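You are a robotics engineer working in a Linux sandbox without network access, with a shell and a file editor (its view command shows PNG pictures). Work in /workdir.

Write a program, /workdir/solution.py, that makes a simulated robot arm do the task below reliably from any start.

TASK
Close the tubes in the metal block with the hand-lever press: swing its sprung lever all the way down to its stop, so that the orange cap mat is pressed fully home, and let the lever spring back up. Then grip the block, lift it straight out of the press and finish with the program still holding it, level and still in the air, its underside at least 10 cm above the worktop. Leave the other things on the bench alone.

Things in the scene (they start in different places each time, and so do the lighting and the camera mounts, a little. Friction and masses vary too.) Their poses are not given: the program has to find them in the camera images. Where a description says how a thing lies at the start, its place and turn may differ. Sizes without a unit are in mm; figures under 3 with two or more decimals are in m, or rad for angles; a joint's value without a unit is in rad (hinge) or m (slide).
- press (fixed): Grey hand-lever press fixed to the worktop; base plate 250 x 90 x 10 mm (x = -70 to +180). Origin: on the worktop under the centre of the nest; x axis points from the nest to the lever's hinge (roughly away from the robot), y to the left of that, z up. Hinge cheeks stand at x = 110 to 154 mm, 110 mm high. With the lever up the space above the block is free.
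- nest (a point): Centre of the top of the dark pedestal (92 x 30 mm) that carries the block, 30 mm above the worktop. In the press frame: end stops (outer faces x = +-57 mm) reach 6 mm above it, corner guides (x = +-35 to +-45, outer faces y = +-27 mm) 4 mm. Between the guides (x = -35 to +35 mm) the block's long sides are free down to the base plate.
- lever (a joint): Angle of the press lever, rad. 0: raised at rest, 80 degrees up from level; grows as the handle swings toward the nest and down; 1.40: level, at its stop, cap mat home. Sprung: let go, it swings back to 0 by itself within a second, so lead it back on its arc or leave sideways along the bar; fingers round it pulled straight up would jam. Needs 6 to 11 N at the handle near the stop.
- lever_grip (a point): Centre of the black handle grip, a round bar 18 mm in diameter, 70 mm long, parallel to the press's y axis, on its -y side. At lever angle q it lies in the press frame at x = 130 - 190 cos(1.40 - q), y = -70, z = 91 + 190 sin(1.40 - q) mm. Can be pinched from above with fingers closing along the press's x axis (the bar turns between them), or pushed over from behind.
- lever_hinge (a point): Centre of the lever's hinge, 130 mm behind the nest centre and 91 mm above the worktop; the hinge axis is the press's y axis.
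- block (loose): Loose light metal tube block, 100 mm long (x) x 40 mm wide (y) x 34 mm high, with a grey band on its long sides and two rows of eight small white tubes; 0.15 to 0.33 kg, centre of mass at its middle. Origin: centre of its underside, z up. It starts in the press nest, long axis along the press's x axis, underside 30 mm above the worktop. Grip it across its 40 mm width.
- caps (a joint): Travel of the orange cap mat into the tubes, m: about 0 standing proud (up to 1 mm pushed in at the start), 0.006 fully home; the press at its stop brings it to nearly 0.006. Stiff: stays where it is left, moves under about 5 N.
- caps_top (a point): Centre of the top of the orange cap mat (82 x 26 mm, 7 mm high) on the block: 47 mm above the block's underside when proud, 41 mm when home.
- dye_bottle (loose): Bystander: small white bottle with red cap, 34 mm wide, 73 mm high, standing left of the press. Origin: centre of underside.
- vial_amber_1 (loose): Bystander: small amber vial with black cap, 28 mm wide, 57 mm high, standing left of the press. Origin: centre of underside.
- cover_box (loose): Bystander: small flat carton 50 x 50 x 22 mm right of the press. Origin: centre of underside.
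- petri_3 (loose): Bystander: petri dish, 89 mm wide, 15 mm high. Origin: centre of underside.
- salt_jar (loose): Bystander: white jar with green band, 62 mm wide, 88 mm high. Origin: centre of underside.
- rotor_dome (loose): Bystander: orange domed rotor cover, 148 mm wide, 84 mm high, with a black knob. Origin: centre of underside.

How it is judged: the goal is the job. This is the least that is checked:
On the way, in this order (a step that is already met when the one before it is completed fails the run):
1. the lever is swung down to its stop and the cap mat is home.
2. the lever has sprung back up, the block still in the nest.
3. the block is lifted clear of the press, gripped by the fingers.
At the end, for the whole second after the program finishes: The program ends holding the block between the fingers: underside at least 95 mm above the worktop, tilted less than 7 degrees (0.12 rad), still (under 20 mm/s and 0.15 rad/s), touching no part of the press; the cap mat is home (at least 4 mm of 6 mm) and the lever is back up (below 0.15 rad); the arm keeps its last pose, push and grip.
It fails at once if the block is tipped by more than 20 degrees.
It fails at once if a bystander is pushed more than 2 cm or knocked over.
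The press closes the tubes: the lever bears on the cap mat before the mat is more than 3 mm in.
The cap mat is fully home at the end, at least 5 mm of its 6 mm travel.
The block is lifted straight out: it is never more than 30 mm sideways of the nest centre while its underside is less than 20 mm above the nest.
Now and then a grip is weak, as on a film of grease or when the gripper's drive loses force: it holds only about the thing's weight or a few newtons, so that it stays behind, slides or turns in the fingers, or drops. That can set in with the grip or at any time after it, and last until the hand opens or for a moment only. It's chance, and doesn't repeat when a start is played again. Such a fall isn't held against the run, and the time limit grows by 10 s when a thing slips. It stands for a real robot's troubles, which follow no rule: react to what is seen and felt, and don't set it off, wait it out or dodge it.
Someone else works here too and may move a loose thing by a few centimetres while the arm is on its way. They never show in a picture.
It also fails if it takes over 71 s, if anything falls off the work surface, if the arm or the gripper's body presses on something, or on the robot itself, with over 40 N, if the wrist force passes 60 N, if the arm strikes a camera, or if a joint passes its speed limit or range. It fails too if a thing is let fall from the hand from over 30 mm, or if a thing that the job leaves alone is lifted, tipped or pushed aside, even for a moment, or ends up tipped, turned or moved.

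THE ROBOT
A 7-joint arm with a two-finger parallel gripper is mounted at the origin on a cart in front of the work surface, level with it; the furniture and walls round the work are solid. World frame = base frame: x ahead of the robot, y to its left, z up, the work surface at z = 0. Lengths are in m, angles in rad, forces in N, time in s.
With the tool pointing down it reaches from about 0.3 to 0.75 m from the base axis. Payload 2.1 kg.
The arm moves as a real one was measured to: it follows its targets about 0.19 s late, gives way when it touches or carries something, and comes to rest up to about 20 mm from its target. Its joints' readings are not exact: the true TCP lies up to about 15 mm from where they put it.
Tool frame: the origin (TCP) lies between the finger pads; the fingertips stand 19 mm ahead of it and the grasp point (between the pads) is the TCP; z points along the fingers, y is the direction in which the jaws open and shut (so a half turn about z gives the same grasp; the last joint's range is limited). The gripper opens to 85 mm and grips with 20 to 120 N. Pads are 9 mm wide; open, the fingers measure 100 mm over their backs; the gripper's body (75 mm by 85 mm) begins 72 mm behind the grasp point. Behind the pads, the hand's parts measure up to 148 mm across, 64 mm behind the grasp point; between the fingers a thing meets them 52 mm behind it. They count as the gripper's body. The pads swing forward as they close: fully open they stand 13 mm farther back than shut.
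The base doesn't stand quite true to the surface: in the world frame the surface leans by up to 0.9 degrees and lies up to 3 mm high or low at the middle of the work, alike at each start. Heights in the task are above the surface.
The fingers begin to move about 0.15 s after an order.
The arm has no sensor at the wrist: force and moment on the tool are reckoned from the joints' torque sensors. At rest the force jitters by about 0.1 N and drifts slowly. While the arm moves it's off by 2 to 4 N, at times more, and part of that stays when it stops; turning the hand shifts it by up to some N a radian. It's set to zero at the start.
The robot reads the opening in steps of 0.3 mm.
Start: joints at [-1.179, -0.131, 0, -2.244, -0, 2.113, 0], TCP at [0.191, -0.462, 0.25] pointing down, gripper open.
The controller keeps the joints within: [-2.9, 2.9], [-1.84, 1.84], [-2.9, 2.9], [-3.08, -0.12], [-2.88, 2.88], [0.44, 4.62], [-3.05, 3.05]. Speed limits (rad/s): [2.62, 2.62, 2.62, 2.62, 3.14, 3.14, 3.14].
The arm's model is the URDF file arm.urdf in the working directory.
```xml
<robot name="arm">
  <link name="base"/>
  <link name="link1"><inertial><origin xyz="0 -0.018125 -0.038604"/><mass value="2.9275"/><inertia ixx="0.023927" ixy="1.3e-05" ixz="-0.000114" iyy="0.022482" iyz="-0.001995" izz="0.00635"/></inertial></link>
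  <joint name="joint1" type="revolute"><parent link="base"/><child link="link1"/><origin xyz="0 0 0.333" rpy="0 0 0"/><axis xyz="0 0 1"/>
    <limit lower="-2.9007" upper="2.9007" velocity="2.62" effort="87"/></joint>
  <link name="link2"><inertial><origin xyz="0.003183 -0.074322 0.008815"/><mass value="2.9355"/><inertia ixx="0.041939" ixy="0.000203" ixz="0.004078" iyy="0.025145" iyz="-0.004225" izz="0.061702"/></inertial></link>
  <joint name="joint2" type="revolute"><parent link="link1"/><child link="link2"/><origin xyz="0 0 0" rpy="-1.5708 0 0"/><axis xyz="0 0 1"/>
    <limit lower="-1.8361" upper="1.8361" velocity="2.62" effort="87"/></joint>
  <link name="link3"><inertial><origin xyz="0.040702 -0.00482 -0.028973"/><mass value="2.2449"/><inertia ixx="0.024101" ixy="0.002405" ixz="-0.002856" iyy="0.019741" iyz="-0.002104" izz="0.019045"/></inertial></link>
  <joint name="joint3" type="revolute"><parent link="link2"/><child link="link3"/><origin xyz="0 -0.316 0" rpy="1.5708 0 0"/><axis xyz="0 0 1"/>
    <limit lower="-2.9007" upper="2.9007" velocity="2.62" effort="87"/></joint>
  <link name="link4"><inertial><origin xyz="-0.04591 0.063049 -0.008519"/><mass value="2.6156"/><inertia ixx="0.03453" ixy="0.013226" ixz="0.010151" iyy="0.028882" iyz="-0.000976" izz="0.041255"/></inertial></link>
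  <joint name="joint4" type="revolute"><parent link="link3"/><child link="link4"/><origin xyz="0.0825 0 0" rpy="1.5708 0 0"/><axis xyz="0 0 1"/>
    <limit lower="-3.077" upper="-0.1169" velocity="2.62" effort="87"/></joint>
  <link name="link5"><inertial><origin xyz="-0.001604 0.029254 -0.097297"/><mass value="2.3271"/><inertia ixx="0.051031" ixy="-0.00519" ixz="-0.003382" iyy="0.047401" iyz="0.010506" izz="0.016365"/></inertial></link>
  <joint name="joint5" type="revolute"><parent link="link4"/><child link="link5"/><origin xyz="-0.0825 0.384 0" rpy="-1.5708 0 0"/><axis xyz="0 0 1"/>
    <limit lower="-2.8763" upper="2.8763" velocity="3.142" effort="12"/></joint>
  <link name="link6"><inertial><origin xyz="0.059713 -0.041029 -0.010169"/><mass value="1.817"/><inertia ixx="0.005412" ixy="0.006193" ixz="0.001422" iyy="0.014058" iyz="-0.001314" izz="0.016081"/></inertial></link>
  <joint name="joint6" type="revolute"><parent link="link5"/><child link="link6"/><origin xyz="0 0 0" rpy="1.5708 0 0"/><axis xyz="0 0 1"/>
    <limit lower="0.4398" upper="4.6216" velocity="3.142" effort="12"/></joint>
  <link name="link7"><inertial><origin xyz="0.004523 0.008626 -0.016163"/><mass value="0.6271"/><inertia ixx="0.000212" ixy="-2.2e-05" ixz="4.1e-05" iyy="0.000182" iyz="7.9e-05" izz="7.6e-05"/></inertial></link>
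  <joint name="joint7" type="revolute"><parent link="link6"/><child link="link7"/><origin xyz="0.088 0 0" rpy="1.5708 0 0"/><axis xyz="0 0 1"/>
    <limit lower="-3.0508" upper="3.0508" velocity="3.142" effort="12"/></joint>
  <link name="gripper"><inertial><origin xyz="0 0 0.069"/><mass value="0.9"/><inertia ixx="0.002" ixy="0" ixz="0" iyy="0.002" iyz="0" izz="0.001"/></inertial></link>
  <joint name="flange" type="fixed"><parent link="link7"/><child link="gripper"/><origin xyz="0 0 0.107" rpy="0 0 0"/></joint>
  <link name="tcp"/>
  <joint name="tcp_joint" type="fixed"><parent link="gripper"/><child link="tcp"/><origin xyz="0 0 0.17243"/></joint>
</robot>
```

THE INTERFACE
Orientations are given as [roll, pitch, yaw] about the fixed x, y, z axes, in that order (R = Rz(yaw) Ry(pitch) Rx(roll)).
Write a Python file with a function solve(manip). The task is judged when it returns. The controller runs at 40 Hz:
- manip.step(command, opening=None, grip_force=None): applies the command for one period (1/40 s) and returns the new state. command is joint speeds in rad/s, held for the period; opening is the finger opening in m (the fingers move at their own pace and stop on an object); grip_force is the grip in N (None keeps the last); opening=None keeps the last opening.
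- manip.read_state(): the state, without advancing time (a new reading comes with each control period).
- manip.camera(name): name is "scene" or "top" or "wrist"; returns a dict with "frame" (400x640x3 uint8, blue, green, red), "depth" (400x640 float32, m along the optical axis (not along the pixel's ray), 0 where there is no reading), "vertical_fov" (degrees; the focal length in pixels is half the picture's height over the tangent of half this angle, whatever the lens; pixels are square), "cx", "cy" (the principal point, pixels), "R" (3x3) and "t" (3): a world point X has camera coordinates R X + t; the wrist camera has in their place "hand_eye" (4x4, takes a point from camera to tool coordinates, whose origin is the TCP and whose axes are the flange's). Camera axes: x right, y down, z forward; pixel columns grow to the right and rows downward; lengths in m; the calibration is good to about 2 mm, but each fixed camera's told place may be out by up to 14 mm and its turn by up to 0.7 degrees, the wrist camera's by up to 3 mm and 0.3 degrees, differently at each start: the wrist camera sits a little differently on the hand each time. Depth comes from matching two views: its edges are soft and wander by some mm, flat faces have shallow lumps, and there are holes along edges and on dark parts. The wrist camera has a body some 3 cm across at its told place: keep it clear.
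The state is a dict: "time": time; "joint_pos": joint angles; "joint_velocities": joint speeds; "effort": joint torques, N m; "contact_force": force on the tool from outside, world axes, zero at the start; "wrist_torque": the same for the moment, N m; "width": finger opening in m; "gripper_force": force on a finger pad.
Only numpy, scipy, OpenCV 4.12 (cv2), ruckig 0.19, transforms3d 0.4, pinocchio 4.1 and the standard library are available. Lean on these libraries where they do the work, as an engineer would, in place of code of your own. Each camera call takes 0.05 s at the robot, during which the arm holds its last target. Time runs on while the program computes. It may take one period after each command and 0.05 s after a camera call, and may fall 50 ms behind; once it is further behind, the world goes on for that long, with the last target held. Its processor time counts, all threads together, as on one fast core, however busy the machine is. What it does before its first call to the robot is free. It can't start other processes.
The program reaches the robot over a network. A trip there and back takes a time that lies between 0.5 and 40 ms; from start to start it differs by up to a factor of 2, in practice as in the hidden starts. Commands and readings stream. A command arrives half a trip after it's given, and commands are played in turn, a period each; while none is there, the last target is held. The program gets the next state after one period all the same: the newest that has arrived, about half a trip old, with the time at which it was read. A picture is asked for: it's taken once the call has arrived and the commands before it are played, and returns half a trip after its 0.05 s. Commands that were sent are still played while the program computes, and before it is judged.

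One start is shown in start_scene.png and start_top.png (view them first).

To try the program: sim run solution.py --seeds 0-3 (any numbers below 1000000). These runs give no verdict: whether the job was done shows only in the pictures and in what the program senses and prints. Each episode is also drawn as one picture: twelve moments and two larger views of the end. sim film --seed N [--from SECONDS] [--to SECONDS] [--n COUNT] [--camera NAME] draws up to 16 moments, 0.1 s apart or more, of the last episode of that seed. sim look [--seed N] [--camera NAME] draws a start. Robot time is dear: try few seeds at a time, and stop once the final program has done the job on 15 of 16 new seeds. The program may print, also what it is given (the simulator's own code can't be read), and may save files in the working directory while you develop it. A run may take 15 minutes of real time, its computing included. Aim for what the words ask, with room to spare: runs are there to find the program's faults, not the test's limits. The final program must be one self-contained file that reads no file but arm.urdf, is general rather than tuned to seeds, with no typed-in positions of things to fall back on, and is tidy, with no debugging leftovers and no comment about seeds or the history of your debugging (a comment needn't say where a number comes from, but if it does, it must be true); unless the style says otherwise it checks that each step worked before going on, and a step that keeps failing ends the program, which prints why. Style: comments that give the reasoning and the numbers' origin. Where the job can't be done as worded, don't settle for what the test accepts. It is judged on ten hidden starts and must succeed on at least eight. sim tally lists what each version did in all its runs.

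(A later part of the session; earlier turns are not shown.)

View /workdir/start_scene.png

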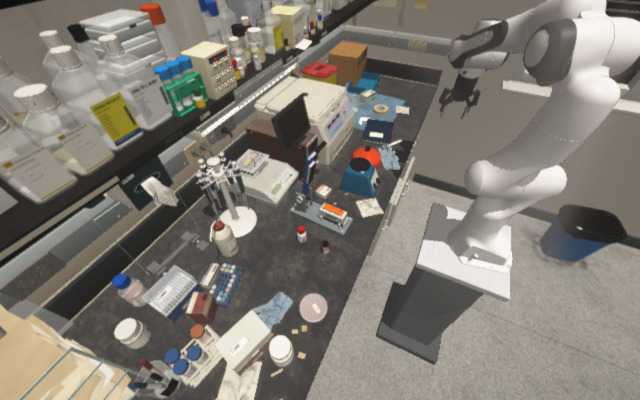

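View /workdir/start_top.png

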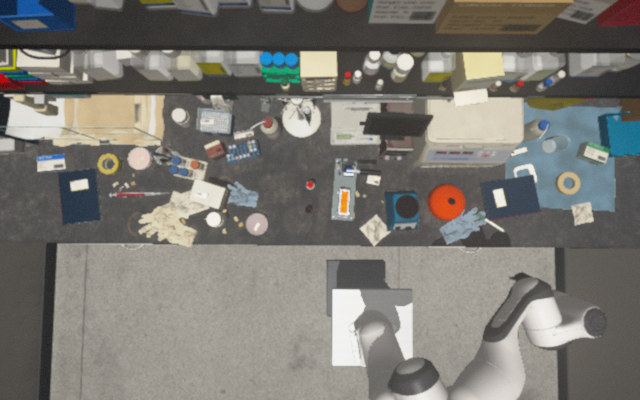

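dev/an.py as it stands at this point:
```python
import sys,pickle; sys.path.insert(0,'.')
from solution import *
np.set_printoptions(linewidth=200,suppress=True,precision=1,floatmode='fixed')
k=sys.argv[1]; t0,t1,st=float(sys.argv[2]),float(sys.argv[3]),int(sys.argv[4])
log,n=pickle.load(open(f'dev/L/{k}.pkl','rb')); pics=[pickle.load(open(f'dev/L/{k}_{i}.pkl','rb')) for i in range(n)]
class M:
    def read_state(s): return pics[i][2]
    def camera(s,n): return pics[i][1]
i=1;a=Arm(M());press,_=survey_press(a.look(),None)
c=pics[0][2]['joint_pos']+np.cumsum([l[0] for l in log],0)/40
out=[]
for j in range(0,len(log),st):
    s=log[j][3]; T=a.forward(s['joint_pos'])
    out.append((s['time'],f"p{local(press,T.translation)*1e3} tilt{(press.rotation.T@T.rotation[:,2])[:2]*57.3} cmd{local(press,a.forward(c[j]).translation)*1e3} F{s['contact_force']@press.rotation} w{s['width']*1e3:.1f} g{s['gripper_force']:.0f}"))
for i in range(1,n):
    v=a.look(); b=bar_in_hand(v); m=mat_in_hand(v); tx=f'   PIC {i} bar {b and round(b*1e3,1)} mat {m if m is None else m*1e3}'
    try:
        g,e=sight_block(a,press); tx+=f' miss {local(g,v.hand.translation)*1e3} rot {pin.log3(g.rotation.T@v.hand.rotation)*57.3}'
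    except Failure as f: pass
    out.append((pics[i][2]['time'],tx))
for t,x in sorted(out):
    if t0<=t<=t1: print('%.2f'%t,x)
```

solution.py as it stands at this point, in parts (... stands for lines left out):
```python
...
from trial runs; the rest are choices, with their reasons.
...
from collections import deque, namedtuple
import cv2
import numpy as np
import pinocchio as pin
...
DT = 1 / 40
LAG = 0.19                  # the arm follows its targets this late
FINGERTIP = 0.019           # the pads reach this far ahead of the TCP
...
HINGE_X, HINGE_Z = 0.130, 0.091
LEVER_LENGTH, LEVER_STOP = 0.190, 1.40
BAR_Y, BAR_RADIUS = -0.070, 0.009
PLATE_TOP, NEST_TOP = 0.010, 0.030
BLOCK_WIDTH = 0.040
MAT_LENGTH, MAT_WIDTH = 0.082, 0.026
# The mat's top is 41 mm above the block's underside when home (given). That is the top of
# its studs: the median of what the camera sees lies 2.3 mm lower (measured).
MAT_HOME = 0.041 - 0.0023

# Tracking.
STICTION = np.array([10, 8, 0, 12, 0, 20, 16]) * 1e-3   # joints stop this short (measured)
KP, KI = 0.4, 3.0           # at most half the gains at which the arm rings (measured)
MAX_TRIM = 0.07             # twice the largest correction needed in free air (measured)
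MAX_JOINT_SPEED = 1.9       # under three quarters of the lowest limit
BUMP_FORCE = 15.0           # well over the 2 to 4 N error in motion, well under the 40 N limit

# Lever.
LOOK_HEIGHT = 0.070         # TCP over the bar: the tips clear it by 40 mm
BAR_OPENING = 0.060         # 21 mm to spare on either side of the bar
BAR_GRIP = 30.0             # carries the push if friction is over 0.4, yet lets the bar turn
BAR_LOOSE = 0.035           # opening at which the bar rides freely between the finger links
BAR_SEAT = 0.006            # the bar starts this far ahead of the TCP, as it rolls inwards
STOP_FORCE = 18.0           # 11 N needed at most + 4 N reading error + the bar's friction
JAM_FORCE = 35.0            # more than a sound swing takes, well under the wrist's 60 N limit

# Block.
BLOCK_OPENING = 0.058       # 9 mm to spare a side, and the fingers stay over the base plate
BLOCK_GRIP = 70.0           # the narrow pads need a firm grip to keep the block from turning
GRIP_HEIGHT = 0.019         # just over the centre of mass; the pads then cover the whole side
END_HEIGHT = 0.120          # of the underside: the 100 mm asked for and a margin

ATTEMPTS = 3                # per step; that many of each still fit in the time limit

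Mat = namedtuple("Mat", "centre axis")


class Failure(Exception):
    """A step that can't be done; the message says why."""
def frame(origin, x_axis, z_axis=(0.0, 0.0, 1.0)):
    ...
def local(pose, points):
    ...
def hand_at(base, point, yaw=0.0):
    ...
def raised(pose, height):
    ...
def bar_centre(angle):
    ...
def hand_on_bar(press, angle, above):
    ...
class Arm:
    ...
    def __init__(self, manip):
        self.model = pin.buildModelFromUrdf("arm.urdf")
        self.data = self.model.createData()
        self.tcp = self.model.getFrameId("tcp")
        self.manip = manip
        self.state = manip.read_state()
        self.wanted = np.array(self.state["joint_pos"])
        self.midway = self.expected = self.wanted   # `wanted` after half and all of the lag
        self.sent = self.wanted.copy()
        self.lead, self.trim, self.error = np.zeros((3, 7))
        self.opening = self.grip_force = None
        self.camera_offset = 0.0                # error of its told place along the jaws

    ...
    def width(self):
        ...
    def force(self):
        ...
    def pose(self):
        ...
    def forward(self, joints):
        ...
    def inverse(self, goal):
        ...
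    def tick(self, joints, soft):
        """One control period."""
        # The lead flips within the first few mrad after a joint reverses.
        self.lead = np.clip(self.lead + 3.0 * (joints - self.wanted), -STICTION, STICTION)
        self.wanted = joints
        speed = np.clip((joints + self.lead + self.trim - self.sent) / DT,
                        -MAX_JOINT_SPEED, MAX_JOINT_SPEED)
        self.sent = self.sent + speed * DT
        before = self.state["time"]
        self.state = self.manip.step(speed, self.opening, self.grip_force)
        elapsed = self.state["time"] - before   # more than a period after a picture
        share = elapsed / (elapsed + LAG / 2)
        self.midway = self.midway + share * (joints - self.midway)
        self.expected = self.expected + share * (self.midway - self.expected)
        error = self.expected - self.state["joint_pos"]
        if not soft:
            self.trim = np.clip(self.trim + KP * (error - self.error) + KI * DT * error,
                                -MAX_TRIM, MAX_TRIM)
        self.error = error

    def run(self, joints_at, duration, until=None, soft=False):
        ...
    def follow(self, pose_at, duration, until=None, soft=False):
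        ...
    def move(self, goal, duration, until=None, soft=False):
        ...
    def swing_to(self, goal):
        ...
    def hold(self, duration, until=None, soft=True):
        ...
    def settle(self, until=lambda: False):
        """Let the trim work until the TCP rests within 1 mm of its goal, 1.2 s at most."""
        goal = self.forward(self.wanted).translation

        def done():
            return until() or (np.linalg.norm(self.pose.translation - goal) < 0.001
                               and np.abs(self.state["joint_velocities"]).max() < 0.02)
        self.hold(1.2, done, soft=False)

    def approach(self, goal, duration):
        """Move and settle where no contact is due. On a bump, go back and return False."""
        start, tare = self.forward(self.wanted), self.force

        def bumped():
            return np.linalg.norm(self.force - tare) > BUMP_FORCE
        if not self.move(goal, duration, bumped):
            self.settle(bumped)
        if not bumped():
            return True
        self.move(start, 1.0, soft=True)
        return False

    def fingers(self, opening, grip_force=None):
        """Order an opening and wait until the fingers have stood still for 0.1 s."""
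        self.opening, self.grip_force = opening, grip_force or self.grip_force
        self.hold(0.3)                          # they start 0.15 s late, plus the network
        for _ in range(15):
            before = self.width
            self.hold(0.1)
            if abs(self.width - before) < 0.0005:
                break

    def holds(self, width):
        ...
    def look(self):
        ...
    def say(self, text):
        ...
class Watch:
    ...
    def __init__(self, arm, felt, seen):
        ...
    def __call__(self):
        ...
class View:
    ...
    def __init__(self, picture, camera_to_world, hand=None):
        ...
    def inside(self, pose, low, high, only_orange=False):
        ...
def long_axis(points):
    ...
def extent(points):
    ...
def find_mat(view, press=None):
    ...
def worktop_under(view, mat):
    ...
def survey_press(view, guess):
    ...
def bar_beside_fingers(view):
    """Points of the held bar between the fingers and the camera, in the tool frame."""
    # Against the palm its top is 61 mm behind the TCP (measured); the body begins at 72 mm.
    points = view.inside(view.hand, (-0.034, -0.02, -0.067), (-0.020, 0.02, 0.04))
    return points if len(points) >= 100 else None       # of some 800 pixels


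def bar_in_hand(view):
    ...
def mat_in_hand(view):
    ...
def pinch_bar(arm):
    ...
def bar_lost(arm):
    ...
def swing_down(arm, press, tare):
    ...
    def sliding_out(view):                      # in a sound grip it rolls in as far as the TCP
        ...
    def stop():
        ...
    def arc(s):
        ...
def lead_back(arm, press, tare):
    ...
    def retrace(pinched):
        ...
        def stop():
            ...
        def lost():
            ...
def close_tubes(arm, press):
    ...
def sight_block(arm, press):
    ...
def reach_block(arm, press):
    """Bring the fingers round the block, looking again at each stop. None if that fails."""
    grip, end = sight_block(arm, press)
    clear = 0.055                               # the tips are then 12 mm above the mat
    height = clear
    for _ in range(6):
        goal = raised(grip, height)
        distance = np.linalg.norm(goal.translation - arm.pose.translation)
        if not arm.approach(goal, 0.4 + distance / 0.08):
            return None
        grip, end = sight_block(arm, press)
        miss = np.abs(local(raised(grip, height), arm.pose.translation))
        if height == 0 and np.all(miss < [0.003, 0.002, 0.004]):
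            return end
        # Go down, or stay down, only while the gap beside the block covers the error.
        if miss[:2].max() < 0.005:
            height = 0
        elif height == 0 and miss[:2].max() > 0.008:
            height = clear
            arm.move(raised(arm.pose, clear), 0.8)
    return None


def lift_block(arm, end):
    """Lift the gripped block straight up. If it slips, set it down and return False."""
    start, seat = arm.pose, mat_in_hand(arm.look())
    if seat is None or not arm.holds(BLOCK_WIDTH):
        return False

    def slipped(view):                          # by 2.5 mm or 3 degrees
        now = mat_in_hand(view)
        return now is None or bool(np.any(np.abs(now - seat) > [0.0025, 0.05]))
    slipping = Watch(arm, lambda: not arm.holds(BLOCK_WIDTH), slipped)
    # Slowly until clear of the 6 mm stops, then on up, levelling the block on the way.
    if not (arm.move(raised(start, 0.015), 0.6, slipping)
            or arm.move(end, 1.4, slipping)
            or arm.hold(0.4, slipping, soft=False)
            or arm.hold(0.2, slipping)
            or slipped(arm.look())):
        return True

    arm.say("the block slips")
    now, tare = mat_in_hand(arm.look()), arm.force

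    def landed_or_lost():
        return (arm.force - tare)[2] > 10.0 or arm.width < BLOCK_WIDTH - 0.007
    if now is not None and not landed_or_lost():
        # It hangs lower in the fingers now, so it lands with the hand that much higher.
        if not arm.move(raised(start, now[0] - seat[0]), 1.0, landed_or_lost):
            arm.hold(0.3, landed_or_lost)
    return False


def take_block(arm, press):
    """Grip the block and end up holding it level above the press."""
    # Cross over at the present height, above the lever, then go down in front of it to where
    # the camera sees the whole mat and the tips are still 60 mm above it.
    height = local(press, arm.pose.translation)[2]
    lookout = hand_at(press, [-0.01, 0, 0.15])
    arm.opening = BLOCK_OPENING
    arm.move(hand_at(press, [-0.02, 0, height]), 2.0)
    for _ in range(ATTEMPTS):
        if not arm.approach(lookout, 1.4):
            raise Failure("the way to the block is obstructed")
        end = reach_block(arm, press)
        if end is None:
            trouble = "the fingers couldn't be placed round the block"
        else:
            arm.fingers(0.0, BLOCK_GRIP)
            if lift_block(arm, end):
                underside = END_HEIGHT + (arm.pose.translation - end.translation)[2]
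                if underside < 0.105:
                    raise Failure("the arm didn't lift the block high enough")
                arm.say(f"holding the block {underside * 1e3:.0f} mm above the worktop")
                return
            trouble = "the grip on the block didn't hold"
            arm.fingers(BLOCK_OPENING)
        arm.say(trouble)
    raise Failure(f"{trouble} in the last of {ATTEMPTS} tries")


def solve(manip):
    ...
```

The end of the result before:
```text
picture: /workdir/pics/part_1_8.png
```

```bash
cd /workdir; mkdir -p dev/keep; cp dev/L/51673.pkl dev/L/64733.pkl dev/keep/; cat > dev/sur.py <<'E'
import os; os.environ['OMP_NUM_THREADS']='1'; os.environ['OPENBLAS_NUM_THREADS']='1'
import numpy as np, pinocchio as pin, pickle
m=pin.buildModelFromUrdf('/workdir/arm.urdf'); d=m.createData(); fl=m.getFrameId('gripper'); tcp=m.getFrameId('tcp')
Kq=np.array([40,30,50,25,35,25,10.]); Dq=np.array([4,6,5,5,3,2,1.])
P0=np.r_[np.log([500,15,37,1,.1,.06]),np.log([1,1,.7,1,.7,.4,.4]),0,0,0]
class Plant:
    h=.0125
    def __init__(s,q,P):
        s.q=q.copy(); s.v=np.zeros(7); s.c=q.copy(); s.e=np.exp(P[:6]); s.f=np.exp(P[6:13]); s.b=np.zeros(7); s.b[[1,3,5]]=P[13:]; s.l=np.zeros(7)
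    def step(s,c):
        kx,kr,dx,dq,arm,tau=s.e; h=s.h
        J=pin.computeFrameJacobian(m,d,s.q,fl,pin.LOCAL_WORLD_ALIGNED); M=pin.crba(m,d,s.q); M=np.triu(M)+np.triu(M,1).T+arm*np.eye(7)
        K=np.diag(Kq)+J.T@(np.array([kx]*3+[kr]*3)[:,None]*J); D=dq*np.diag(Dq)+J.T@(np.array([dx]*3+[2]*3)[:,None]*J)
        A=np.linalg.inv(M+h*D+h*h*K)
        for _ in range(2):
            s.c=s.c+(c-s.c)*h/(h+tau)
            v=A@(M@s.v+h*(K@(s.c-s.q)+s.b)+s.l)
            for it in range(4):
                for i in range(7):
                    n=min(max(s.l[i]-v[i]/A[i,i],-h*s.f[i]),h*s.f[i])
                    if n!=s.l[i]: v=v+A[i]*(n-s.l[i]); s.l[i]=n
            s.v=v; s.q=s.q+h*v
        return s.q
def segs():
    for k,(a,b) in (('51673',(0,8)),('51673',(33.3,40.8)),('64733',(18.9,27))):
        log,_=pickle.load(open(f'/workdir/dev/keep/{k}.pkl','rb'))
        t=np.array([l[3]['time'] for l in log]); q=np.array([l[3]['joint_pos'] for l in log]); c=q[0]+np.cumsum([l[0] for l in log],0)/40
        T=np.arange(a,b,.025); I=lambda x,dt: np.array([np.interp(T-dt,t,x[:,j]) for j in range(7)]).T
        yield I(c,.04),I(q,0)
def res(P):
    o=[]
    for c,q in S:
        p=Plant(q[0],P); p.c=c[0]; o.append(np.array([p.step(x) for x in c])-q)
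    return np.r_[np.vstack(o).ravel()*1e3,(P-P0)*2]
if __name__=='__main__':
    S=list(segs()); from scipy.optimize import least_squares
    print(res(P0).std()); r=least_squares(res,P0,diff_step=1e-3,max_nfev=15); print(r.fun[:-16].reshape(-1,7).std(0),np.exp(r.x[:13]).round(3),r.x[13:]); np.save('/workdir/dev/P.npy',r.x)
E
time python3 dev/sur.py
```

View /workdir/pics/part_1_8.png

```text
7.714565316666809
[0.74372915 1.52081961 0.51313907 1.51911642 1.48541497 1.63681621
 1.39932334] [4.40494e+02 2.12820e+01 2.98170e+01 8.77000e-01 5.70000e-02 5.40000e-02
 7.79000e-01 1.14100e+00 6.20000e-01 9.21000e-01 7.26000e-01 7.98000e-01
 5.02000e-01] [0.8627035  0.19629791 0.21942074]

real	0m14.091s
user	0m13.905s
sys	0m0.068s
```

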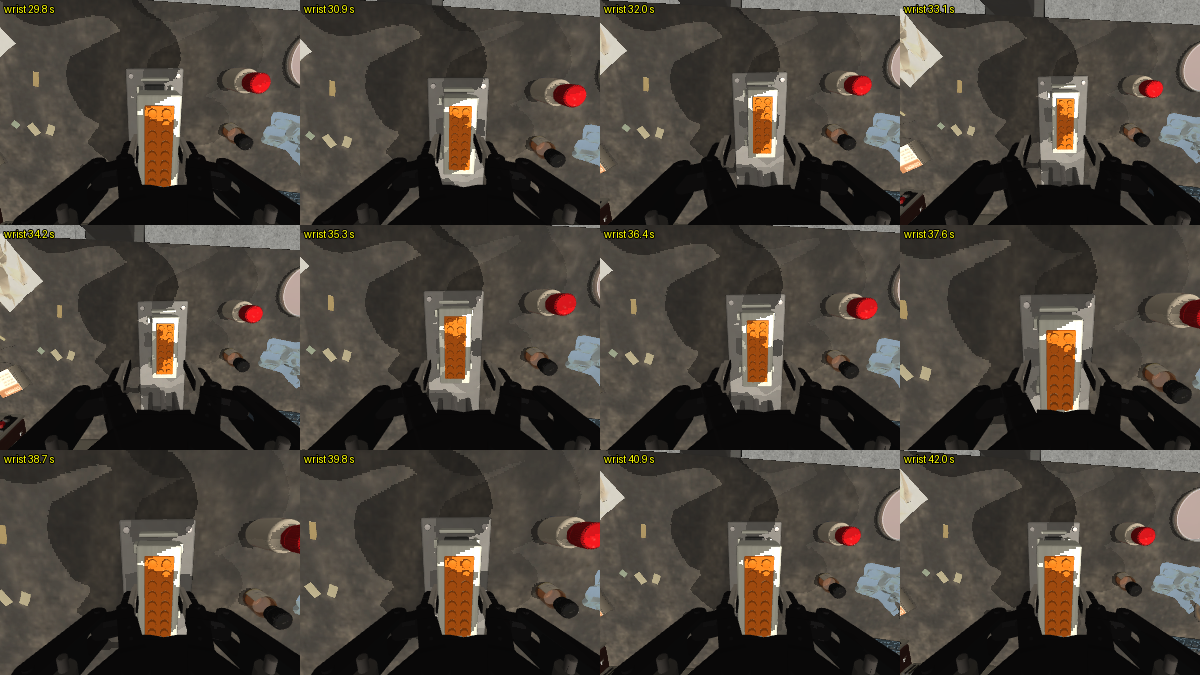

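```bash
cd /workdir; cat > dev/tune.py <<'E'
import sys; sys.path[:0]=['/workdir','/workdir/dev']
import sur
from sur import Plant,Kq
import solution as S
from solution import *
P=np.load('dev/P.npy')
class Sim:
    def __init__(s,q,rng):
        p=P.copy(); p[6:13]+=rng.normal(0,.15,7); s.p=Plant(q,p); s.c=q.copy(); s.t=0; s.buf=deque([q.copy()]*int(rng.integers(1,3)))
    def read_state(s): return dict(time=s.t,joint_pos=s.p.q.copy(),joint_velocities=s.p.v,contact_force=np.zeros(3),width=.06,gripper_force=0)
    def step(s,v,o=None,g=None):
        s.c=s.c+v*DT; s.buf.append(s.c); s.p.step(s.buf.popleft()); s.t+=DT; return s.read_state()
FR=np.array([.8,1.1,.6,.9,.7,.8,.5])
def mk(gain,delta,rec,kp,ki,lag=.19):
  class A(Arm):
    def tick(self,joints,soft):
        J=pin.computeFrameJacobian(self.model,self.data,joints,sur.fl,pin.LOCAL_WORLD_ALIGNED)
        K=np.diag(Kq)+J.T@np.diag([440]*3+[21]*3)@J; F=FR*gain
        dq=joints-self.wanted
        self.lead=np.clip(self.lead+F*dq/delta,-F,F); self.wanted=joints
        speed=np.clip((joints+np.linalg.solve(K,self.lead+self.trim)-self.sent)/DT,-1.9,1.9); self.sent=self.sent+speed*DT
        self.state=self.manip.step(speed); share=DT/(DT+lag/2)
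        self.midway=self.midway+share*(joints-self.midway); self.expected=self.expected+share*(self.midway-self.expected)
        e=self.expected-self.state['joint_pos']
        if not soft:
            d=K@(kp*(e-self.error)+ki*DT*e)
            if rec and not dq.any():
                n=np.clip(self.lead+d,-F,F); d=d-(n-self.lead); self.lead=n
            self.trim=self.trim+d
        self.error=e
  return A
def trial(A,seed,slow):
    rng=np.random.default_rng(seed); y=rng.uniform(-.3,.3); press=frame([rng.uniform(.42,.53),rng.uniform(.1,.25),0],[np.cos(y),np.sin(y),0],[*rng.normal(0,.012,2),1])
    a=A(Sim(np.array([-1.179,-.123,0,-2.244,0,2.113,0]),rng)); out=[]
    a.swing_to(hand_on_bar(press,0,.07))
    def go(g,T,w=None):
        dev=[]; t=a.state['time']
        def u(): dev.append(np.linalg.norm(local(g,a.pose.translation)[:2])); return False
        a.move(g,T,u); a.settle(u)
        return max(dev)*1e3,np.linalg.norm(local(g,a.pose.translation))*1e3,a.state['time']-t-T
    out+=go(hand_on_bar(press,0,.006),1.2)[:2]; go(hand_on_bar(press,0,.07),1)
    a.move(hand_at(press,[-.02,0,.348]),2); go(hand_at(press,[-.01,0,.15]),1.4)
    j=lambda: pin.SE3(pin.exp3(rng.normal(0,.007,3)),rng.normal(0,.001,3))
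    out+=go(hand_at(press,[0,.01,.105])*j(),1)[1:]
    out+=go(hand_at(press,[0,.01,.05])*j(),1.1*slow); out+=go(hand_at(press,[0,.01,.14]),1.8)[:1]; out+=go(hand_at(press,[0,.01,.05]),1.)[:1]
    return out
def ev(x):
    A=Arm if x[0] is None else mk(*x[0]); r=np.array([trial(A,s,x[1]) for s in range(12)]); return f'{x}\n   {r.mean(0)}\n   {r.max(0)}'
if __name__=='__main__':
    np.set_printoptions(precision=1,suppress=True,linewidth=200)
    from multiprocessing import Pool
    print('bar dev,err | hover err,t | desc dev,err,t | lift dev | lower dev')
    for s in Pool(4).map(ev,eval(sys.argv[1])): print(s)
E
python3 dev/tune.py "[(None,1),((1e-6,.002,0,.4,3),1),((1,.002,0,.4,3),1),((1,.002,1,.4,3),1),((1,.0005,1,.4,3),1),((.8,.001,1,.4,3),1),((1,.001,1,.4,1.5),1),((1,.001,1,.7,2),1),((1,.001,0,.7,2),1),((1,.001,1,.7,2),1.5),((1,.001,1,.7,2,.22),1),((1,.001,1,.7,2,.16),1)]"
```

```text
bar dev,err | hover err,t | desc dev,err,t | lift dev | lower dev
(None, 1)
   [ 2.3  0.9  2.3  1.2 11.5  1.1  0.9  6.8  7.2]
   [ 3.9  1.   3.2  1.2 15.6  2.   1.2  8.3  9.1]
((1e-06, 0.002, 0, 0.4, 3), 1)
   [1.9 0.9 1.5 1.  3.9 1.1 1.  5.  4.4]
   [3.8 1.  2.4 1.2 7.4 1.6 1.2 7.4 5.6]
((1, 0.002, 0, 0.4, 3), 1)
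   [1.3 0.9 2.  1.  7.2 1.5 1.  4.8 3.6]
   [ 2.5  1.   2.7  1.2 11.   2.3  1.2  7.5  5. ]
((1, 0.002, 1, 0.4, 3), 1)
   [1.3 1.  2.  1.  3.4 1.3 1.1 3.3 3.5]
   [2.4 1.  2.7 1.2 4.7 2.2 1.2 4.7 4.9]
((1, 0.0005, 1, 0.4, 3), 1)
   [1.4 1.  2.1 1.1 3.4 1.4 1.1 3.3 3.9]
   [2.4 1.2 2.7 1.2 5.8 2.2 1.2 5.8 6.3]
((0.8, 0.001, 1, 0.4, 3), 1)
   [1.4 1.  1.8 1.1 3.  1.2 0.8 2.9 3.8]
   [2.  1.  2.4 1.2 4.6 2.1 1.2 4.9 5.3]
((1, 0.001, 1, 0.4, 1.5), 1)
   [2.7 1.  1.5 0.9 2.3 1.1 0.5 2.5 2.6]
   [3.9 1.8 2.3 1.2 3.7 2.4 1.2 4.  3.4]
((1, 0.001, 1, 0.7, 2), 1)
   [1.9 1.  1.3 1.1 2.2 0.9 0.4 2.1 2.1]
   [2.7 1.3 1.8 1.2 3.8 2.  1.2 3.9 2.6]
((1, 0.001, 0, 0.7, 2), 1)
   [1.9 1.  1.4 1.1 3.6 1.1 1.  3.3 2.1]
   [2.7 1.  1.9 1.2 7.2 1.4 1.2 4.9 2.9]
((1, 0.001, 1, 0.7, 2), 1.5)
   [1.9 1.  1.3 1.1 2.1 0.9 0.3 1.8 2.2]
   [2.7 1.3 1.8 1.2 3.7 1.2 1.2 3.8 2.7]
((1, 0.001, 1, 0.7, 2, 0.22), 1)
   [2.9 1.  1.3 1.1 2.2 1.1 0.7 2.2 1.9]
   [4.2 1.6 1.7 1.2 3.8 2.  1.2 4.3 2.6]
((1, 0.001, 1, 0.7, 2, 0.16), 1)
   [1.6 0.5 2.1 1.1 2.8 1.1 0.6 2.3 2.3]
   [2.9 0.8 3.1 1.2 5.  2.4 1.2 3.8 3. ]
```

```bash
cd /workdir; python3 - <<'E'
s=open('solution.py').read()
def r(a,b):
    global s
    assert s.count(a)==1,a
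    s=s.replace(a,b)
a=s.index("# Tracking."); b=s.index("MAX_JOINT_SPEED =")
s=s[:a]+'''# Tracking. The arm acts like springs at the joints and at the flange, against dry friction.
# With these numbers that model matches logged free moves to 2 mrad.
JOINT_SPRINGS = np.diag([40.0, 30, 50, 25, 35, 25, 10])         # N m/rad
FLANGE_SPRINGS = np.diag([440.0] * 3 + [21.0] * 3)              # N/m and N m/rad
FRICTION = np.array([0.8, 1.1, 0.6, 0.9, 0.7, 0.8, 0.5])        # N m
KP, KI = 0.6, 2.0           # well under the 1.1 and 6 at which the arm rings (measured)
MAX_TRIM = 0.05             # ample for the block's weight; bounds the push on an obstacle
'''+s[b:]
r("BLOCK_OPENING = 0.058       # 9 mm to spare a side, and the fingers stay over the base plate","BLOCK_OPENING = 0.066       # 13 mm to spare a side, and the fingers stay over the base plate")
r("# per step; that many of each still fit in the time limit","# per step; a clean run takes some 30 of the 71 s, a retry 10 to 14")
r('''        self.manip = manip
''','''        self.flange = self.model.getFrameId("gripper")
        self.manip = manip
''')
r("self.lead, self.trim, self.error","self.friction, self.trim, self.error")
a=s.index("        # The lead flips"); b=s.index("        self.sent = self.sent + speed")
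s=s[:a]+'''        jacobian = pin.computeFrameJacobian(self.model, self.data, joints, self.flange,
                                            pin.LOCAL_WORLD_ALIGNED)
        stiffness = JOINT_SPRINGS + jacobian.T @ FLANGE_SPRINGS @ jacobian
        change, self.wanted = joints - self.wanted, joints
        # The torque spent on friction builds up within the first mrad of a joint's travel.
        self.friction = np.clip(self.friction + FRICTION * change / 0.001, -FRICTION, FRICTION)
        target = joints + np.linalg.solve(stiffness, self.friction) + self.trim
        speed = np.clip((target - self.sent) / DT, -MAX_JOINT_SPEED, MAX_JOINT_SPEED)
'''+s[b:]
r('''            self.trim = np.clip(self.trim + KP * (error - self.error) + KI * DT * error,
                                -MAX_TRIM, MAX_TRIM)
''','''            torque = stiffness @ (KP * (error - self.error) + KI * DT * error)
            if not change.any():
                # At rest a correction first works against friction, so it is booked there.
                # Left in the trim, it would count twice in the next move and swerve the hand.
                spent = np.clip(self.friction + torque, -FRICTION, FRICTION) - self.friction
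                self.friction, torque = self.friction + spent, torque - spent
            self.trim = np.clip(self.trim + np.linalg.solve(stiffness, torque),
                                -MAX_TRIM, MAX_TRIM)
''')
r("1.2 s at most","0.9 s at most"); r("self.hold(1.2, done","self.hold(0.9, done")
a=s.index("    def approach("); b=s.index("    def fingers(")
s=s[:a]+'''    def approach(self, goal, duration, pad_limit=np.inf):
        """Move and settle where no contact is due. On a bump, go back and return False."""
        start, tare, trim = self.forward(self.wanted), self.force, self.trim

        def bumped():
            return (np.linalg.norm(self.force - tare) > BUMP_FORCE
                    or self.state["gripper_force"] > pad_limit)
        if not self.move(goal, duration, bumped):
            self.settle(bumped)
        if not bumped():
            return True
        self.trim = trim                        # drop what wound up against the obstacle
        self.move(start, 1.0, soft=True)
        return False

'''+s[b:]
r("0.4 + distance / 0.08):","0.4 + distance / 0.06, pad_limit=2.0):   # free pads read 0")
r('''    # Against the palm its top is 61 mm behind the TCP (measured); the body begins at 72 mm.
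    points = view.inside(view.hand, (-0.034, -0.02, -0.067), (-0.020, 0.02, 0.04))
''','''    # The box reaches back to a loose bar, whose top is 73 mm behind the TCP (measured).
    points = view.inside(view.hand, (-0.034, -0.02, -0.082), (-0.020, 0.02, 0.04))
''')
r("# of some 800 pixels","# of 600 pixels or more")
a=s.index("def lift_block"); b=s.index("def take_block")
s=s[:a]+'''def set_down(arm, start, seat):
    """Lower a slipping block to where it stood, unless it has dropped out already."""
    tare = arm.force

    def way_down(view):
        """What is left of the hand's rise after the block's slide through the fingers."""
        now = mat_in_hand(view)
        if now is None:
            return 0.0
        return (view.hand.translation - start.translation)[2] - (now[0] - seat[0])

    def landed_or_lost():
        return (arm.force - tare)[2] > 10.0 or arm.width < BLOCK_WIDTH - 0.007
    view = arm.look()
    if way_down(view) < 0.002:
        return
    slide = (view.hand.translation - start.translation)[2] - way_down(view)
    down = Watch(arm, landed_or_lost, lambda view: way_down(view) < 0.002)
    if not arm.move(raised(start, slide), 1.0, down):
        arm.hold(0.4, down, soft=False)


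def lift_block(arm, end):
    """Lift the gripped block straight up. If it slips, set it down and return False."""
    start, seat = arm.pose, mat_in_hand(arm.look())
    # Held more than 4 degrees askew, it wouldn't end up level.
    if seat is None or abs(seat[1]) > 0.07 or not arm.holds(BLOCK_WIDTH):
        return False

    def slipped(view):                          # by 2.5 mm or 2.3 degrees
        now = mat_in_hand(view)
        return now is None or bool(np.any(np.abs(now - seat) > [0.0025, 0.04]))
    slipping = Watch(arm, lambda: not arm.holds(BLOCK_WIDTH), slipped)
    # Slowly until clear of the 6 mm stops, then on up, levelling the block on the way. The
    # trim is frozen for the last check, so that the arm is at rest when the program ends.
    if (arm.move(raised(start, 0.015), 0.6, slipping)
            or arm.move(end, 1.4, slipping)
            or arm.hold(0.4, slipping, soft=False)
            or arm.hold(0.2, slipping)
            or slipped(arm.look()) or not arm.holds(BLOCK_WIDTH)):
        arm.say("the block slips")
        set_down(arm, start, seat)
        return False
    return True


'''+s[b:]
r('''            arm.fingers(BLOCK_OPENING)
''','''            arm.fingers(BLOCK_OPENING)
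            lookout = end                       # straight up, so the fingers don't brush it
''')
open('solution.py','w').write(s)
E
python3 dev/tune.py "[(None,1.2)]"
rm dev/L/*
(cat solution.py dev/rec.py dev/inj.py; echo "PLAN={1:(4.6,.019,.4),3:(2.0,.0398,99)}") > dev/run.py; sim run dev/run.py --seeds 7; python3 dev/an.py 51673 11.5 17 10;  python3 dev/an.py 51673 34 46 8
```

```text
bar dev,err | hover err,t | desc dev,err,t | lift dev | lower dev
(None, 1.2)
   [3.3 1.  1.8 0.9 2.3 1.  0.4 2.  2.3]
   [5.1 1.  2.5 0.9 3.9 1.7 0.9 4.  2.9]
seed 7: ran (53.28 s, 0.27 s of it while the program computed)
  peaks (forces smoothed over 0.04 s; joint_speed as a share of its limit): {'wrist_N': 19.64, 'joint_speed': 0.41}
  printed:
      6.0 s  press found, mat 6.0 mm proud
     12.4 s  the handle has left the pads; it rides back loosely in the hand
     18.0 s  lever up, mat 3.6 mm proud
     18.0 s  the lever didn't reach its stop
     25.4 s  handle +4.1 mm from level under 20.7 N
     31.0 s  lever up, mat 0.1 mm proud
     41.3 s  the block slips
     43.2 s  the grip on the block didn't hold
     51.7 s  holding the block 120 mm above the worktop
    log 51673
seed 7 drawn, picture: /workdir/pics/film_19_7.png
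1 run
11.56 p[-66.3 -60.4 120.1] tilt[1.0 1.4] cmd[-62.0 -71.6  92.3] F[-5.6 -1.2  8.2] w15.9 g40
11.68    PIC 20 bar -1.5 mat None
11.89    PIC 21 bar -2.0 mat None
11.92 p[-68.6 -60.0 102.5] tilt[0.8 1.2] cmd[-61.8 -71.9  82.0] F[-6.1  0.4 10.8] w15.9 g41
12.09    PIC 22 bar -2.1 mat None
12.22 p[-68.8 -59.9 100.2] tilt[0.8 1.3] cmd[-61.6 -72.0  79.9] F[-4.2 -0.1 10.6] w15.9 g41
12.29    PIC 23 bar -2.2 mat None
12.52 p[-61.8 -64.5  94.1] tilt[0.9 1.0] cmd[-61.5 -72.1  78.4] F[ 6.6 -0.5  3.8] w19.0 g0
12.77 p[-57.7 -69.0  85.9] tilt[0.7 0.5] cmd[-61.5 -72.1  78.4] F[0.6 1.4 5.9] w34.9 g0
12.84    PIC 24 bar -63.4 mat None
13.07 p[-57.6 -69.0  86.0] tilt[0.7 0.5] cmd[-54.9 -72.6  83.0] F[0.1 0.2 6.6] w34.9 g0
13.32 p[-53.6 -69.0  89.0] tilt[0.6 0.3] cmd[-50.9 -72.1  85.2] F[-2.0 -3.7  6.4] w34.9 g0
13.57 p[-53.4 -69.2  89.8] tilt[0.4 0.1] cmd[-52.7 -75.5  93.0] F[-2.0 -2.6  6.5] w34.9 g0
13.82 p[-52.3 -69.1  93.3] tilt[0.3 0.3] cmd[-50.9 -75.0 101.8] F[-0.1 -1.3  5.3] w34.9 g0
14.07 p[-47.5 -69.4 104.9] tilt[0.1 0.3] cmd[-42.9 -75.1 120.8] F[-0.6 -1.7  2.6] w34.9 g0
14.32 p[-35.9 -70.1 126.2] tilt[0.2 0.3] cmd[-27.1 -75.3 147.4] F[ 2.0 -2.3  3.1] w34.9 g0
14.57 p[-14.7 -71.6 154.3] tilt[0.3 0.4] cmd[ -2.3 -75.1 175.1] F[ 1.6 -2.9  1.0] w34.9 g0
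14.82 p[ 12.7 -72.9 181.6] tilt[0.4 0.4] cmd[ 30.7 -71.3 193.1] F[ 2.8 -1.9  3.2] w34.9 g0
15.07 p[ 43.3 -74.3 203.5] tilt[0.5 0.5] cmd[ 60.2 -71.2 207.8] F[ 3.1 -0.5 -0.3] w34.9 g0
15.32 p[ 72.3 -75.8 212.3] tilt[0.5 0.3] cmd[ 82.2 -71.2 214.9] F[ 2.4 -2.4  2.9] w34.9 g0
15.57 p[ 91.2 -75.2 215.7] tilt[0.4 0.2] cmd[ 93.4 -71.1 217.5] F[-0.3 -2.1  1.8] w34.9 g0
15.82 p[ 96.9 -72.8 215.7] tilt[0.2 0.1] cmd[ 95.7 -71.1 217.9] F[-0.9 -0.4 -0.1] w34.9 g0
16.07 p[ 98.0 -72.0 215.8] tilt[0.2 0.1] cmd[ 95.7 -71.1 217.9] F[ 0.4 -1.8  0.7] w44.6 g0
16.32 p[ 98.1 -72.0 216.0] tilt[0.2 0.1] cmd[ 95.7 -71.1 217.9] F[-0.0 -1.0  0.2] w60.0 g0
16.57 p[ 97.9 -72.1 216.2] tilt[0.2 0.0] cmd[ 91.6 -74.3 233.7] F[-0.5 -0.9 -0.2] w60.0 g0
16.82 p[ 98.1 -72.6 234.6] tilt[-0.2 -0.3] cmd[ 89.3 -72.8 289.1] F[ 1.6 -1.8 -2.0] w60.0 g0
34.02 p[ -8.2  -0.3 214.5] tilt[ 0.1 -0.1] cmd[ -7.7  -2.4 177.9] F[-3.1  0.6  0.1] w66.1 g0
34.22 p[ -7.2  -0.7 174.6] tilt[-0.0 -0.2] cmd[ -6.4  -2.2 156.9] F[-1.7  0.9  0.4] w66.1 g0
34.42 p[ -6.4  -0.6 154.6] tilt[-0.1 -0.2] cmd[ -6.5  -2.4 153.7] F[-0.7  2.4 -0.7] w66.1 g0
34.62 p[ -6.0  -0.0 152.5] tilt[-0.0 -0.1] cmd[ -7.0  -2.9 151.6] F[-1.6  0.1  0.0] w66.1 g0
34.82 p[ -5.9   0.1 152.1] tilt[-0.0 -0.1] cmd[ -7.4  -3.4 149.8] F[-2.9 -0.2  0.4] w66.1 g0
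35.02 p[ -6.4  -0.5 150.9] tilt[-0.0 -0.1] cmd[ -7.4  -3.2 149.7] F[-0.9 -0.3 -1.2] w66.1 g0
35.20    PIC 54 bar None mat None miss [ -3.4   7.3 -98.1] rot [-0.8  0.0  1.8]
35.27 p[ -6.4  -0.5 150.6] tilt[-0.0 -0.1] cmd[ -7.5  -3.2 149.3] F[-0.6 -1.6 -0.8] w66.1 g0
35.48 p[ -6.4  -0.5 150.4] tilt[ 0.0 -0.0] cmd[ -7.9  -1.7 144.9] F[-0.0 -1.0 -0.5] w66.1 g0
35.67 p[ -6.4  -0.0 147.6] tilt[0.1 0.2] cmd[ -7.3   5.0 132.9] F[-2.2 -0.3  0.2] w66.1 g0
35.88 p[ -6.2   3.4 136.4] tilt[-0.2  0.6] cmd[ -2.7  11.1 119.0] F[-0.9  0.6  2.3] w66.1 g0
36.08 p[ -4.4   5.8 119.8] tilt[-0.3  0.6] cmd[ -0.9  14.2 111.1] F[-1.9  0.4  0.5] w66.1 g0
36.27 p[ -2.7   8.9 110.3] tilt[-0.2  0.7] cmd[ -0.5  14.8 109.1] F[-3.7  1.3  0.2] w66.1 g0
36.48 p[ -1.9  10.2 108.9] tilt[-0.2  0.8] cmd[ -0.5  14.1 108.2] F[-2.9 -0.7  1.5] w66.1 g0
36.67 p[ -1.8  10.4 109.0] tilt[-0.2  0.8] cmd[ -0.5  13.9 107.1] F[-2.5 -0.1  0.4] w66.1 g0
36.88 p[ -1.7  10.5 108.9] tilt[-0.2  0.8] cmd[ -0.4  13.6 106.5] F[-3.0 -0.7  0.3] w66.1 g0
37.08 p[ -1.7  10.5 108.5] tilt[-0.2  0.8] cmd[ -0.4  13.3 106.3] F[-1.7 -1.0  0.6] w66.1 g0
37.23    PIC 55 bar 44.0 mat [ 35.5 -11.5] miss [  2.9  -3.0 -55.7] rot [ 0.0 -0.3  0.3]
37.33 p[ -1.7  10.5 108.1] tilt[-0.2  0.8] cmd[ -0.5  12.7 105.9] F[-0.7 -0.4 -0.1] w66.1 g0
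37.52 p[ -1.6  10.7 107.9] tilt[-0.1  0.8] cmd[ -2.0   9.3 100.4] F[-1.6  0.6 -0.2] w66.1 g0
37.73 p[ -1.6  11.0 103.5] tilt[-0.1  0.9] cmd[-2.3  8.3 88.0] F[-1.9  1.9 -0.2] w66.1 g0
37.92 p[-1.8  9.9 90.8] tilt[0.1 0.8] cmd[-4.3  9.2 73.1] F[-2.0  1.4  1.3] w66.1 g0
38.12 p[-2.5  9.7 74.7] tilt[0.1 0.7] cmd[-5.7  9.9 60.6] F[-2.0  0.2  0.8] w66.1 g0
38.33 p[-3.2 10.3 61.4] tilt[0.1 0.7] cmd[-6.7 10.0 53.5] F[-2.0  0.4  0.9] w66.1 g0
38.52 p[-4.4 11.0 54.2] tilt[0.1 0.7] cmd[-6.5  9.4 52.1] F[-1.1  0.6 -0.6] w66.1 g0
38.73 p[-4.4 11.1 53.2] tilt[0.1 0.7] cmd[-6.5  9.0 51.6] F[-0.6  1.3  0.4] w66.1 g0
38.92 p[-4.4 11.2 53.1] tilt[0.1 0.8] cmd[-6.6  8.5 51.0] F[-0.6  2.1  1.0] w66.1 g0
39.08    PIC 56 bar -11.3 mat [-20.3 -14.4] miss [ 2.1 -2.2 -0.4] rot [-0.1 -0.5  0.4]
39.17 p[-4.6 10.8 52.6] tilt[0.1 0.8] cmd[-6.5  8.4 51.0] F[-0.0  1.7  1.0] w66.1 g0
39.38 p[-4.7 10.8 52.6] tilt[0.1 0.8] cmd[-6.5  8.4 51.0] F[-0.6  1.3  0.6] w45.2 g0
39.58 p[-4.5 11.0 53.1] tilt[0.2 0.8] cmd[-6.5  8.4 51.0] F[-2.2  0.0  2.9] w37.7 g75
39.62    PIC 57 bar -11.0 mat [-20.0  -5.8] miss [ 2.0 -1.9 -0.7] rot [ 0.0 -0.2  0.5]
39.83    PIC 58 bar -10.8 mat [-20.1 -13.2] miss [ 1.9 -1.9 -0.7] rot [ 0.0 -0.3  0.5]
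39.88 p[-4.5 11.0 53.1] tilt[0.2 0.8] cmd[-10.3   1.4  62.8] F[-2.3  0.6  0.5] w37.7 g75
40.03    PIC 59 bar -10.8 mat [-20.0  -9.8] miss [ 1.9 -1.9 -0.6] rot [-0.1 -0.5  0.5]
40.13 p[-5.2  9.5 54.2] tilt[0.0 0.5] cmd[-7.8  7.5 75.9] F[-0.8  1.8 -3.4] w37.7 g74
40.23    PIC 60 bar -10.9 mat [-20.0 -11.4] miss [ 1.9 -1.8 -0.7] rot [-0.3 -0.4  0.5]
40.38 p[-4.2 10.9 63.8] tilt[0.1 0.7] cmd[-8.3  7.6 79.3] F[-0.8  0.7 -2.0] w37.7 g74
40.43    PIC 61 bar -10.9 mat [-20.0  -8.5] miss [ 1.9 -1.9 -0.7] rot [-0.1 -0.4  0.5]
40.63    PIC 62 bar -10.8 mat [-20.0 -10.4] miss [ 1.9 -1.9 -0.7] rot [-0.0 -0.4  0.5]
40.68 p[-4.0 11.1 68.6] tilt[0.2 0.7] cmd[-9.2  7.0 80.2] F[-1.2 -0.5 -3.5] w37.7 g74
40.84    PIC 63 bar -10.9 mat [-20.0  -8.2] miss [ 1.9 -1.9 -0.8] rot [-0.1 -0.4  0.5]
40.94 p[-4.2 10.8 69.6] tilt[0.1 0.7] cmd[-10.2   7.8  91.6] F[-1.5  0.5 -3.4] w37.7 g74
41.04    PIC 64 bar -10.8 mat [-20.1 -14.5] miss [ 1.9 -1.9 -0.7] rot [-0.1 -0.5  0.5]
41.19 p[-4.6 10.4 80.4] tilt[-0.0  0.7] cmd[-11.0   7.3 109.4] F[-0.0 -0.2 -3.5] w37.7 g74
41.24    PIC 65 bar -11.0 mat [-20.1 -16.2] miss [ 1.9 -1.9 -0.7] rot [-0.1 -0.4  0.6]
41.32    PIC 66 bar -11.4 mat [-20.4  -7.5] miss [ 2.0 -1.9 -0.2] rot [-0.1 -0.3  0.4]
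41.52    PIC 67 bar -11.3 mat [-20.6 -14.5]
41.54 p[ -4.8  11.0 100.5] tilt[0.1 1.0] cmd[-7.0 13.2 97.6] F[-4.4  0.7 -2.9] w39.9 g6
41.73    PIC 68 bar -11.3 mat [-20.4  -9.1]
41.80 p[-5.9  9.7 92.4] tilt[0.0 0.8] cmd[-6.3  9.5 87.5] F[-1.3 -0.3 -2.5] w39.9 g6
41.92    PIC 69 bar -11.5 mat [-20.4  -7.9] miss [ 2.0 -1.9 -0.2] rot [-0.0 -0.3  0.6]
42.05 p[-6.3  9.4 81.3] tilt[0.1 0.8] cmd[-3.8 10.1 71.6] F[-1.4 -0.3 -2.1] w39.9 g6
42.12    PIC 70 bar -11.3 mat [-20.6 -13.9] miss [ 1.9 -1.9 -0.2] rot [ 0.0 -0.4  0.6]
42.33    PIC 71 bar -11.2 mat [-20.5 -12.6] miss [ 1.8 -1.9 -0.2] rot [ 0.0 -0.4  0.5]
42.35 p[-5.4  9.8 63.3] tilt[0.1 0.8] cmd[-2.7 10.2 59.0] F[-3.1 -1.5 -1.8] w39.9 g6
42.52    PIC 72 bar -11.3 mat [-20.6 -16.1] miss [ 1.8 -1.9 -0.2] rot [-0.1 -0.6  0.4]
42.60 p[-4.6  9.0 53.1] tilt[0.1 0.7] cmd[-2.9 12.1 58.0] F[-0.8  0.9 -2.5] w39.9 g6
42.73    PIC 73 bar -11.3 mat [-20.5  -8.2] miss [ 1.9 -1.9 -0.2] rot [-0.1 -0.2  0.5]
42.86 p[-4.4  9.4 52.8] tilt[0.2 0.8] cmd[-2.9 12.4 57.9] F[-2.0 -1.0 -2.8] w39.9 g6
43.06 p[-3.4 10.9 53.9] tilt[0.3 1.0] cmd[-2.9 12.4 57.9] F[-2.7  0.7  1.2] w64.4 g0
43.26 p[-3.1 11.5 54.4] tilt[0.3 1.1] cmd[-2.9 12.4 57.9] F[-3.6  0.9  1.0] w66.1 g0
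43.46 p[-3.1 11.5 54.6] tilt[0.3 1.1] cmd[-8.8  3.6 68.5] F[-4.4  0.1  0.6] w66.1 g0
43.66 p[-3.1 10.9 60.4] tilt[0.3 1.0] cmd[-12.2   5.0  79.5] F[-0.7  2.2 -2.9] w66.1 g0
43.86 p[-3.8 10.3 72.8] tilt[0.2 0.9] cmd[-11.6  10.6 100.6] F[-1.8 -2.4  0.1] w66.1 g0
44.06 p[-4.8 13.8 94.3] tilt[0.0 0.9] cmd[-12.3   7.5 122.6] F[-2.4 -0.8  0.9] w66.1 g0
44.26 p[ -5.5  12.9 117.4] tilt[-0.0  0.9] cmd[-13.1   5.4 138.9] F[-1.0  0.4  1.1] w66.1 g0
44.46 p[ -6.4  10.6 134.9] tilt[-0.1  0.9] cmd[-13.1   5.7 146.2] F[-0.5  0.5  0.7] w66.1 g0
44.66 p[ -6.9   9.5 142.0] tilt[-0.1  0.9] cmd[-12.9   6.0 146.7] F[-3.6  0.4 -0.1] w66.1 g0
44.73    PIC 74 bar None mat None miss [ -4.1  -3.7 -89.5] rot [ 0.2 -0.0 -0.7]
44.91 p[ -7.1   9.1 142.1] tilt[-0.1  0.9] cmd[ -7.7  13.1 138.0] F[-2.3  0.2 -1.3] w66.1 g0
45.11 p[ -7.0   9.2 140.3] tilt[-0.2  0.8] cmd[ -5.4   7.9 127.5] F[-2.8 -0.6 -0.1] w66.1 g0
45.31 p[ -4.5   8.8 130.9] tilt[-0.1  0.9] cmd[ -2.8   6.9 114.3] F[-0.8  1.5  1.5] w66.1 g0
45.51 p[ -2.3   8.0 116.5] tilt[-0.1  0.7] cmd[ -2.2   7.5 107.1] F[-1.0  1.3 -0.7] w66.1 g0
45.71 p[ -2.0   8.5 107.7] tilt[-0.1  0.7] cmd[ -1.5   7.2 107.2] F[-1.8  1.5 -0.2] w66.1 g0
45.81    PIC 75 bar 43.3 mat [34.2 -9.8] miss [  2.4  -2.4 -54.5] rot [-0.1 -0.3  0.2]
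45.96 p[ -1.6   8.6 107.0] tilt[-0.1  0.7] cmd[ -1.6   7.1 106.1] F[-1.6 -0.1 -0.1] w66.1 g0
```

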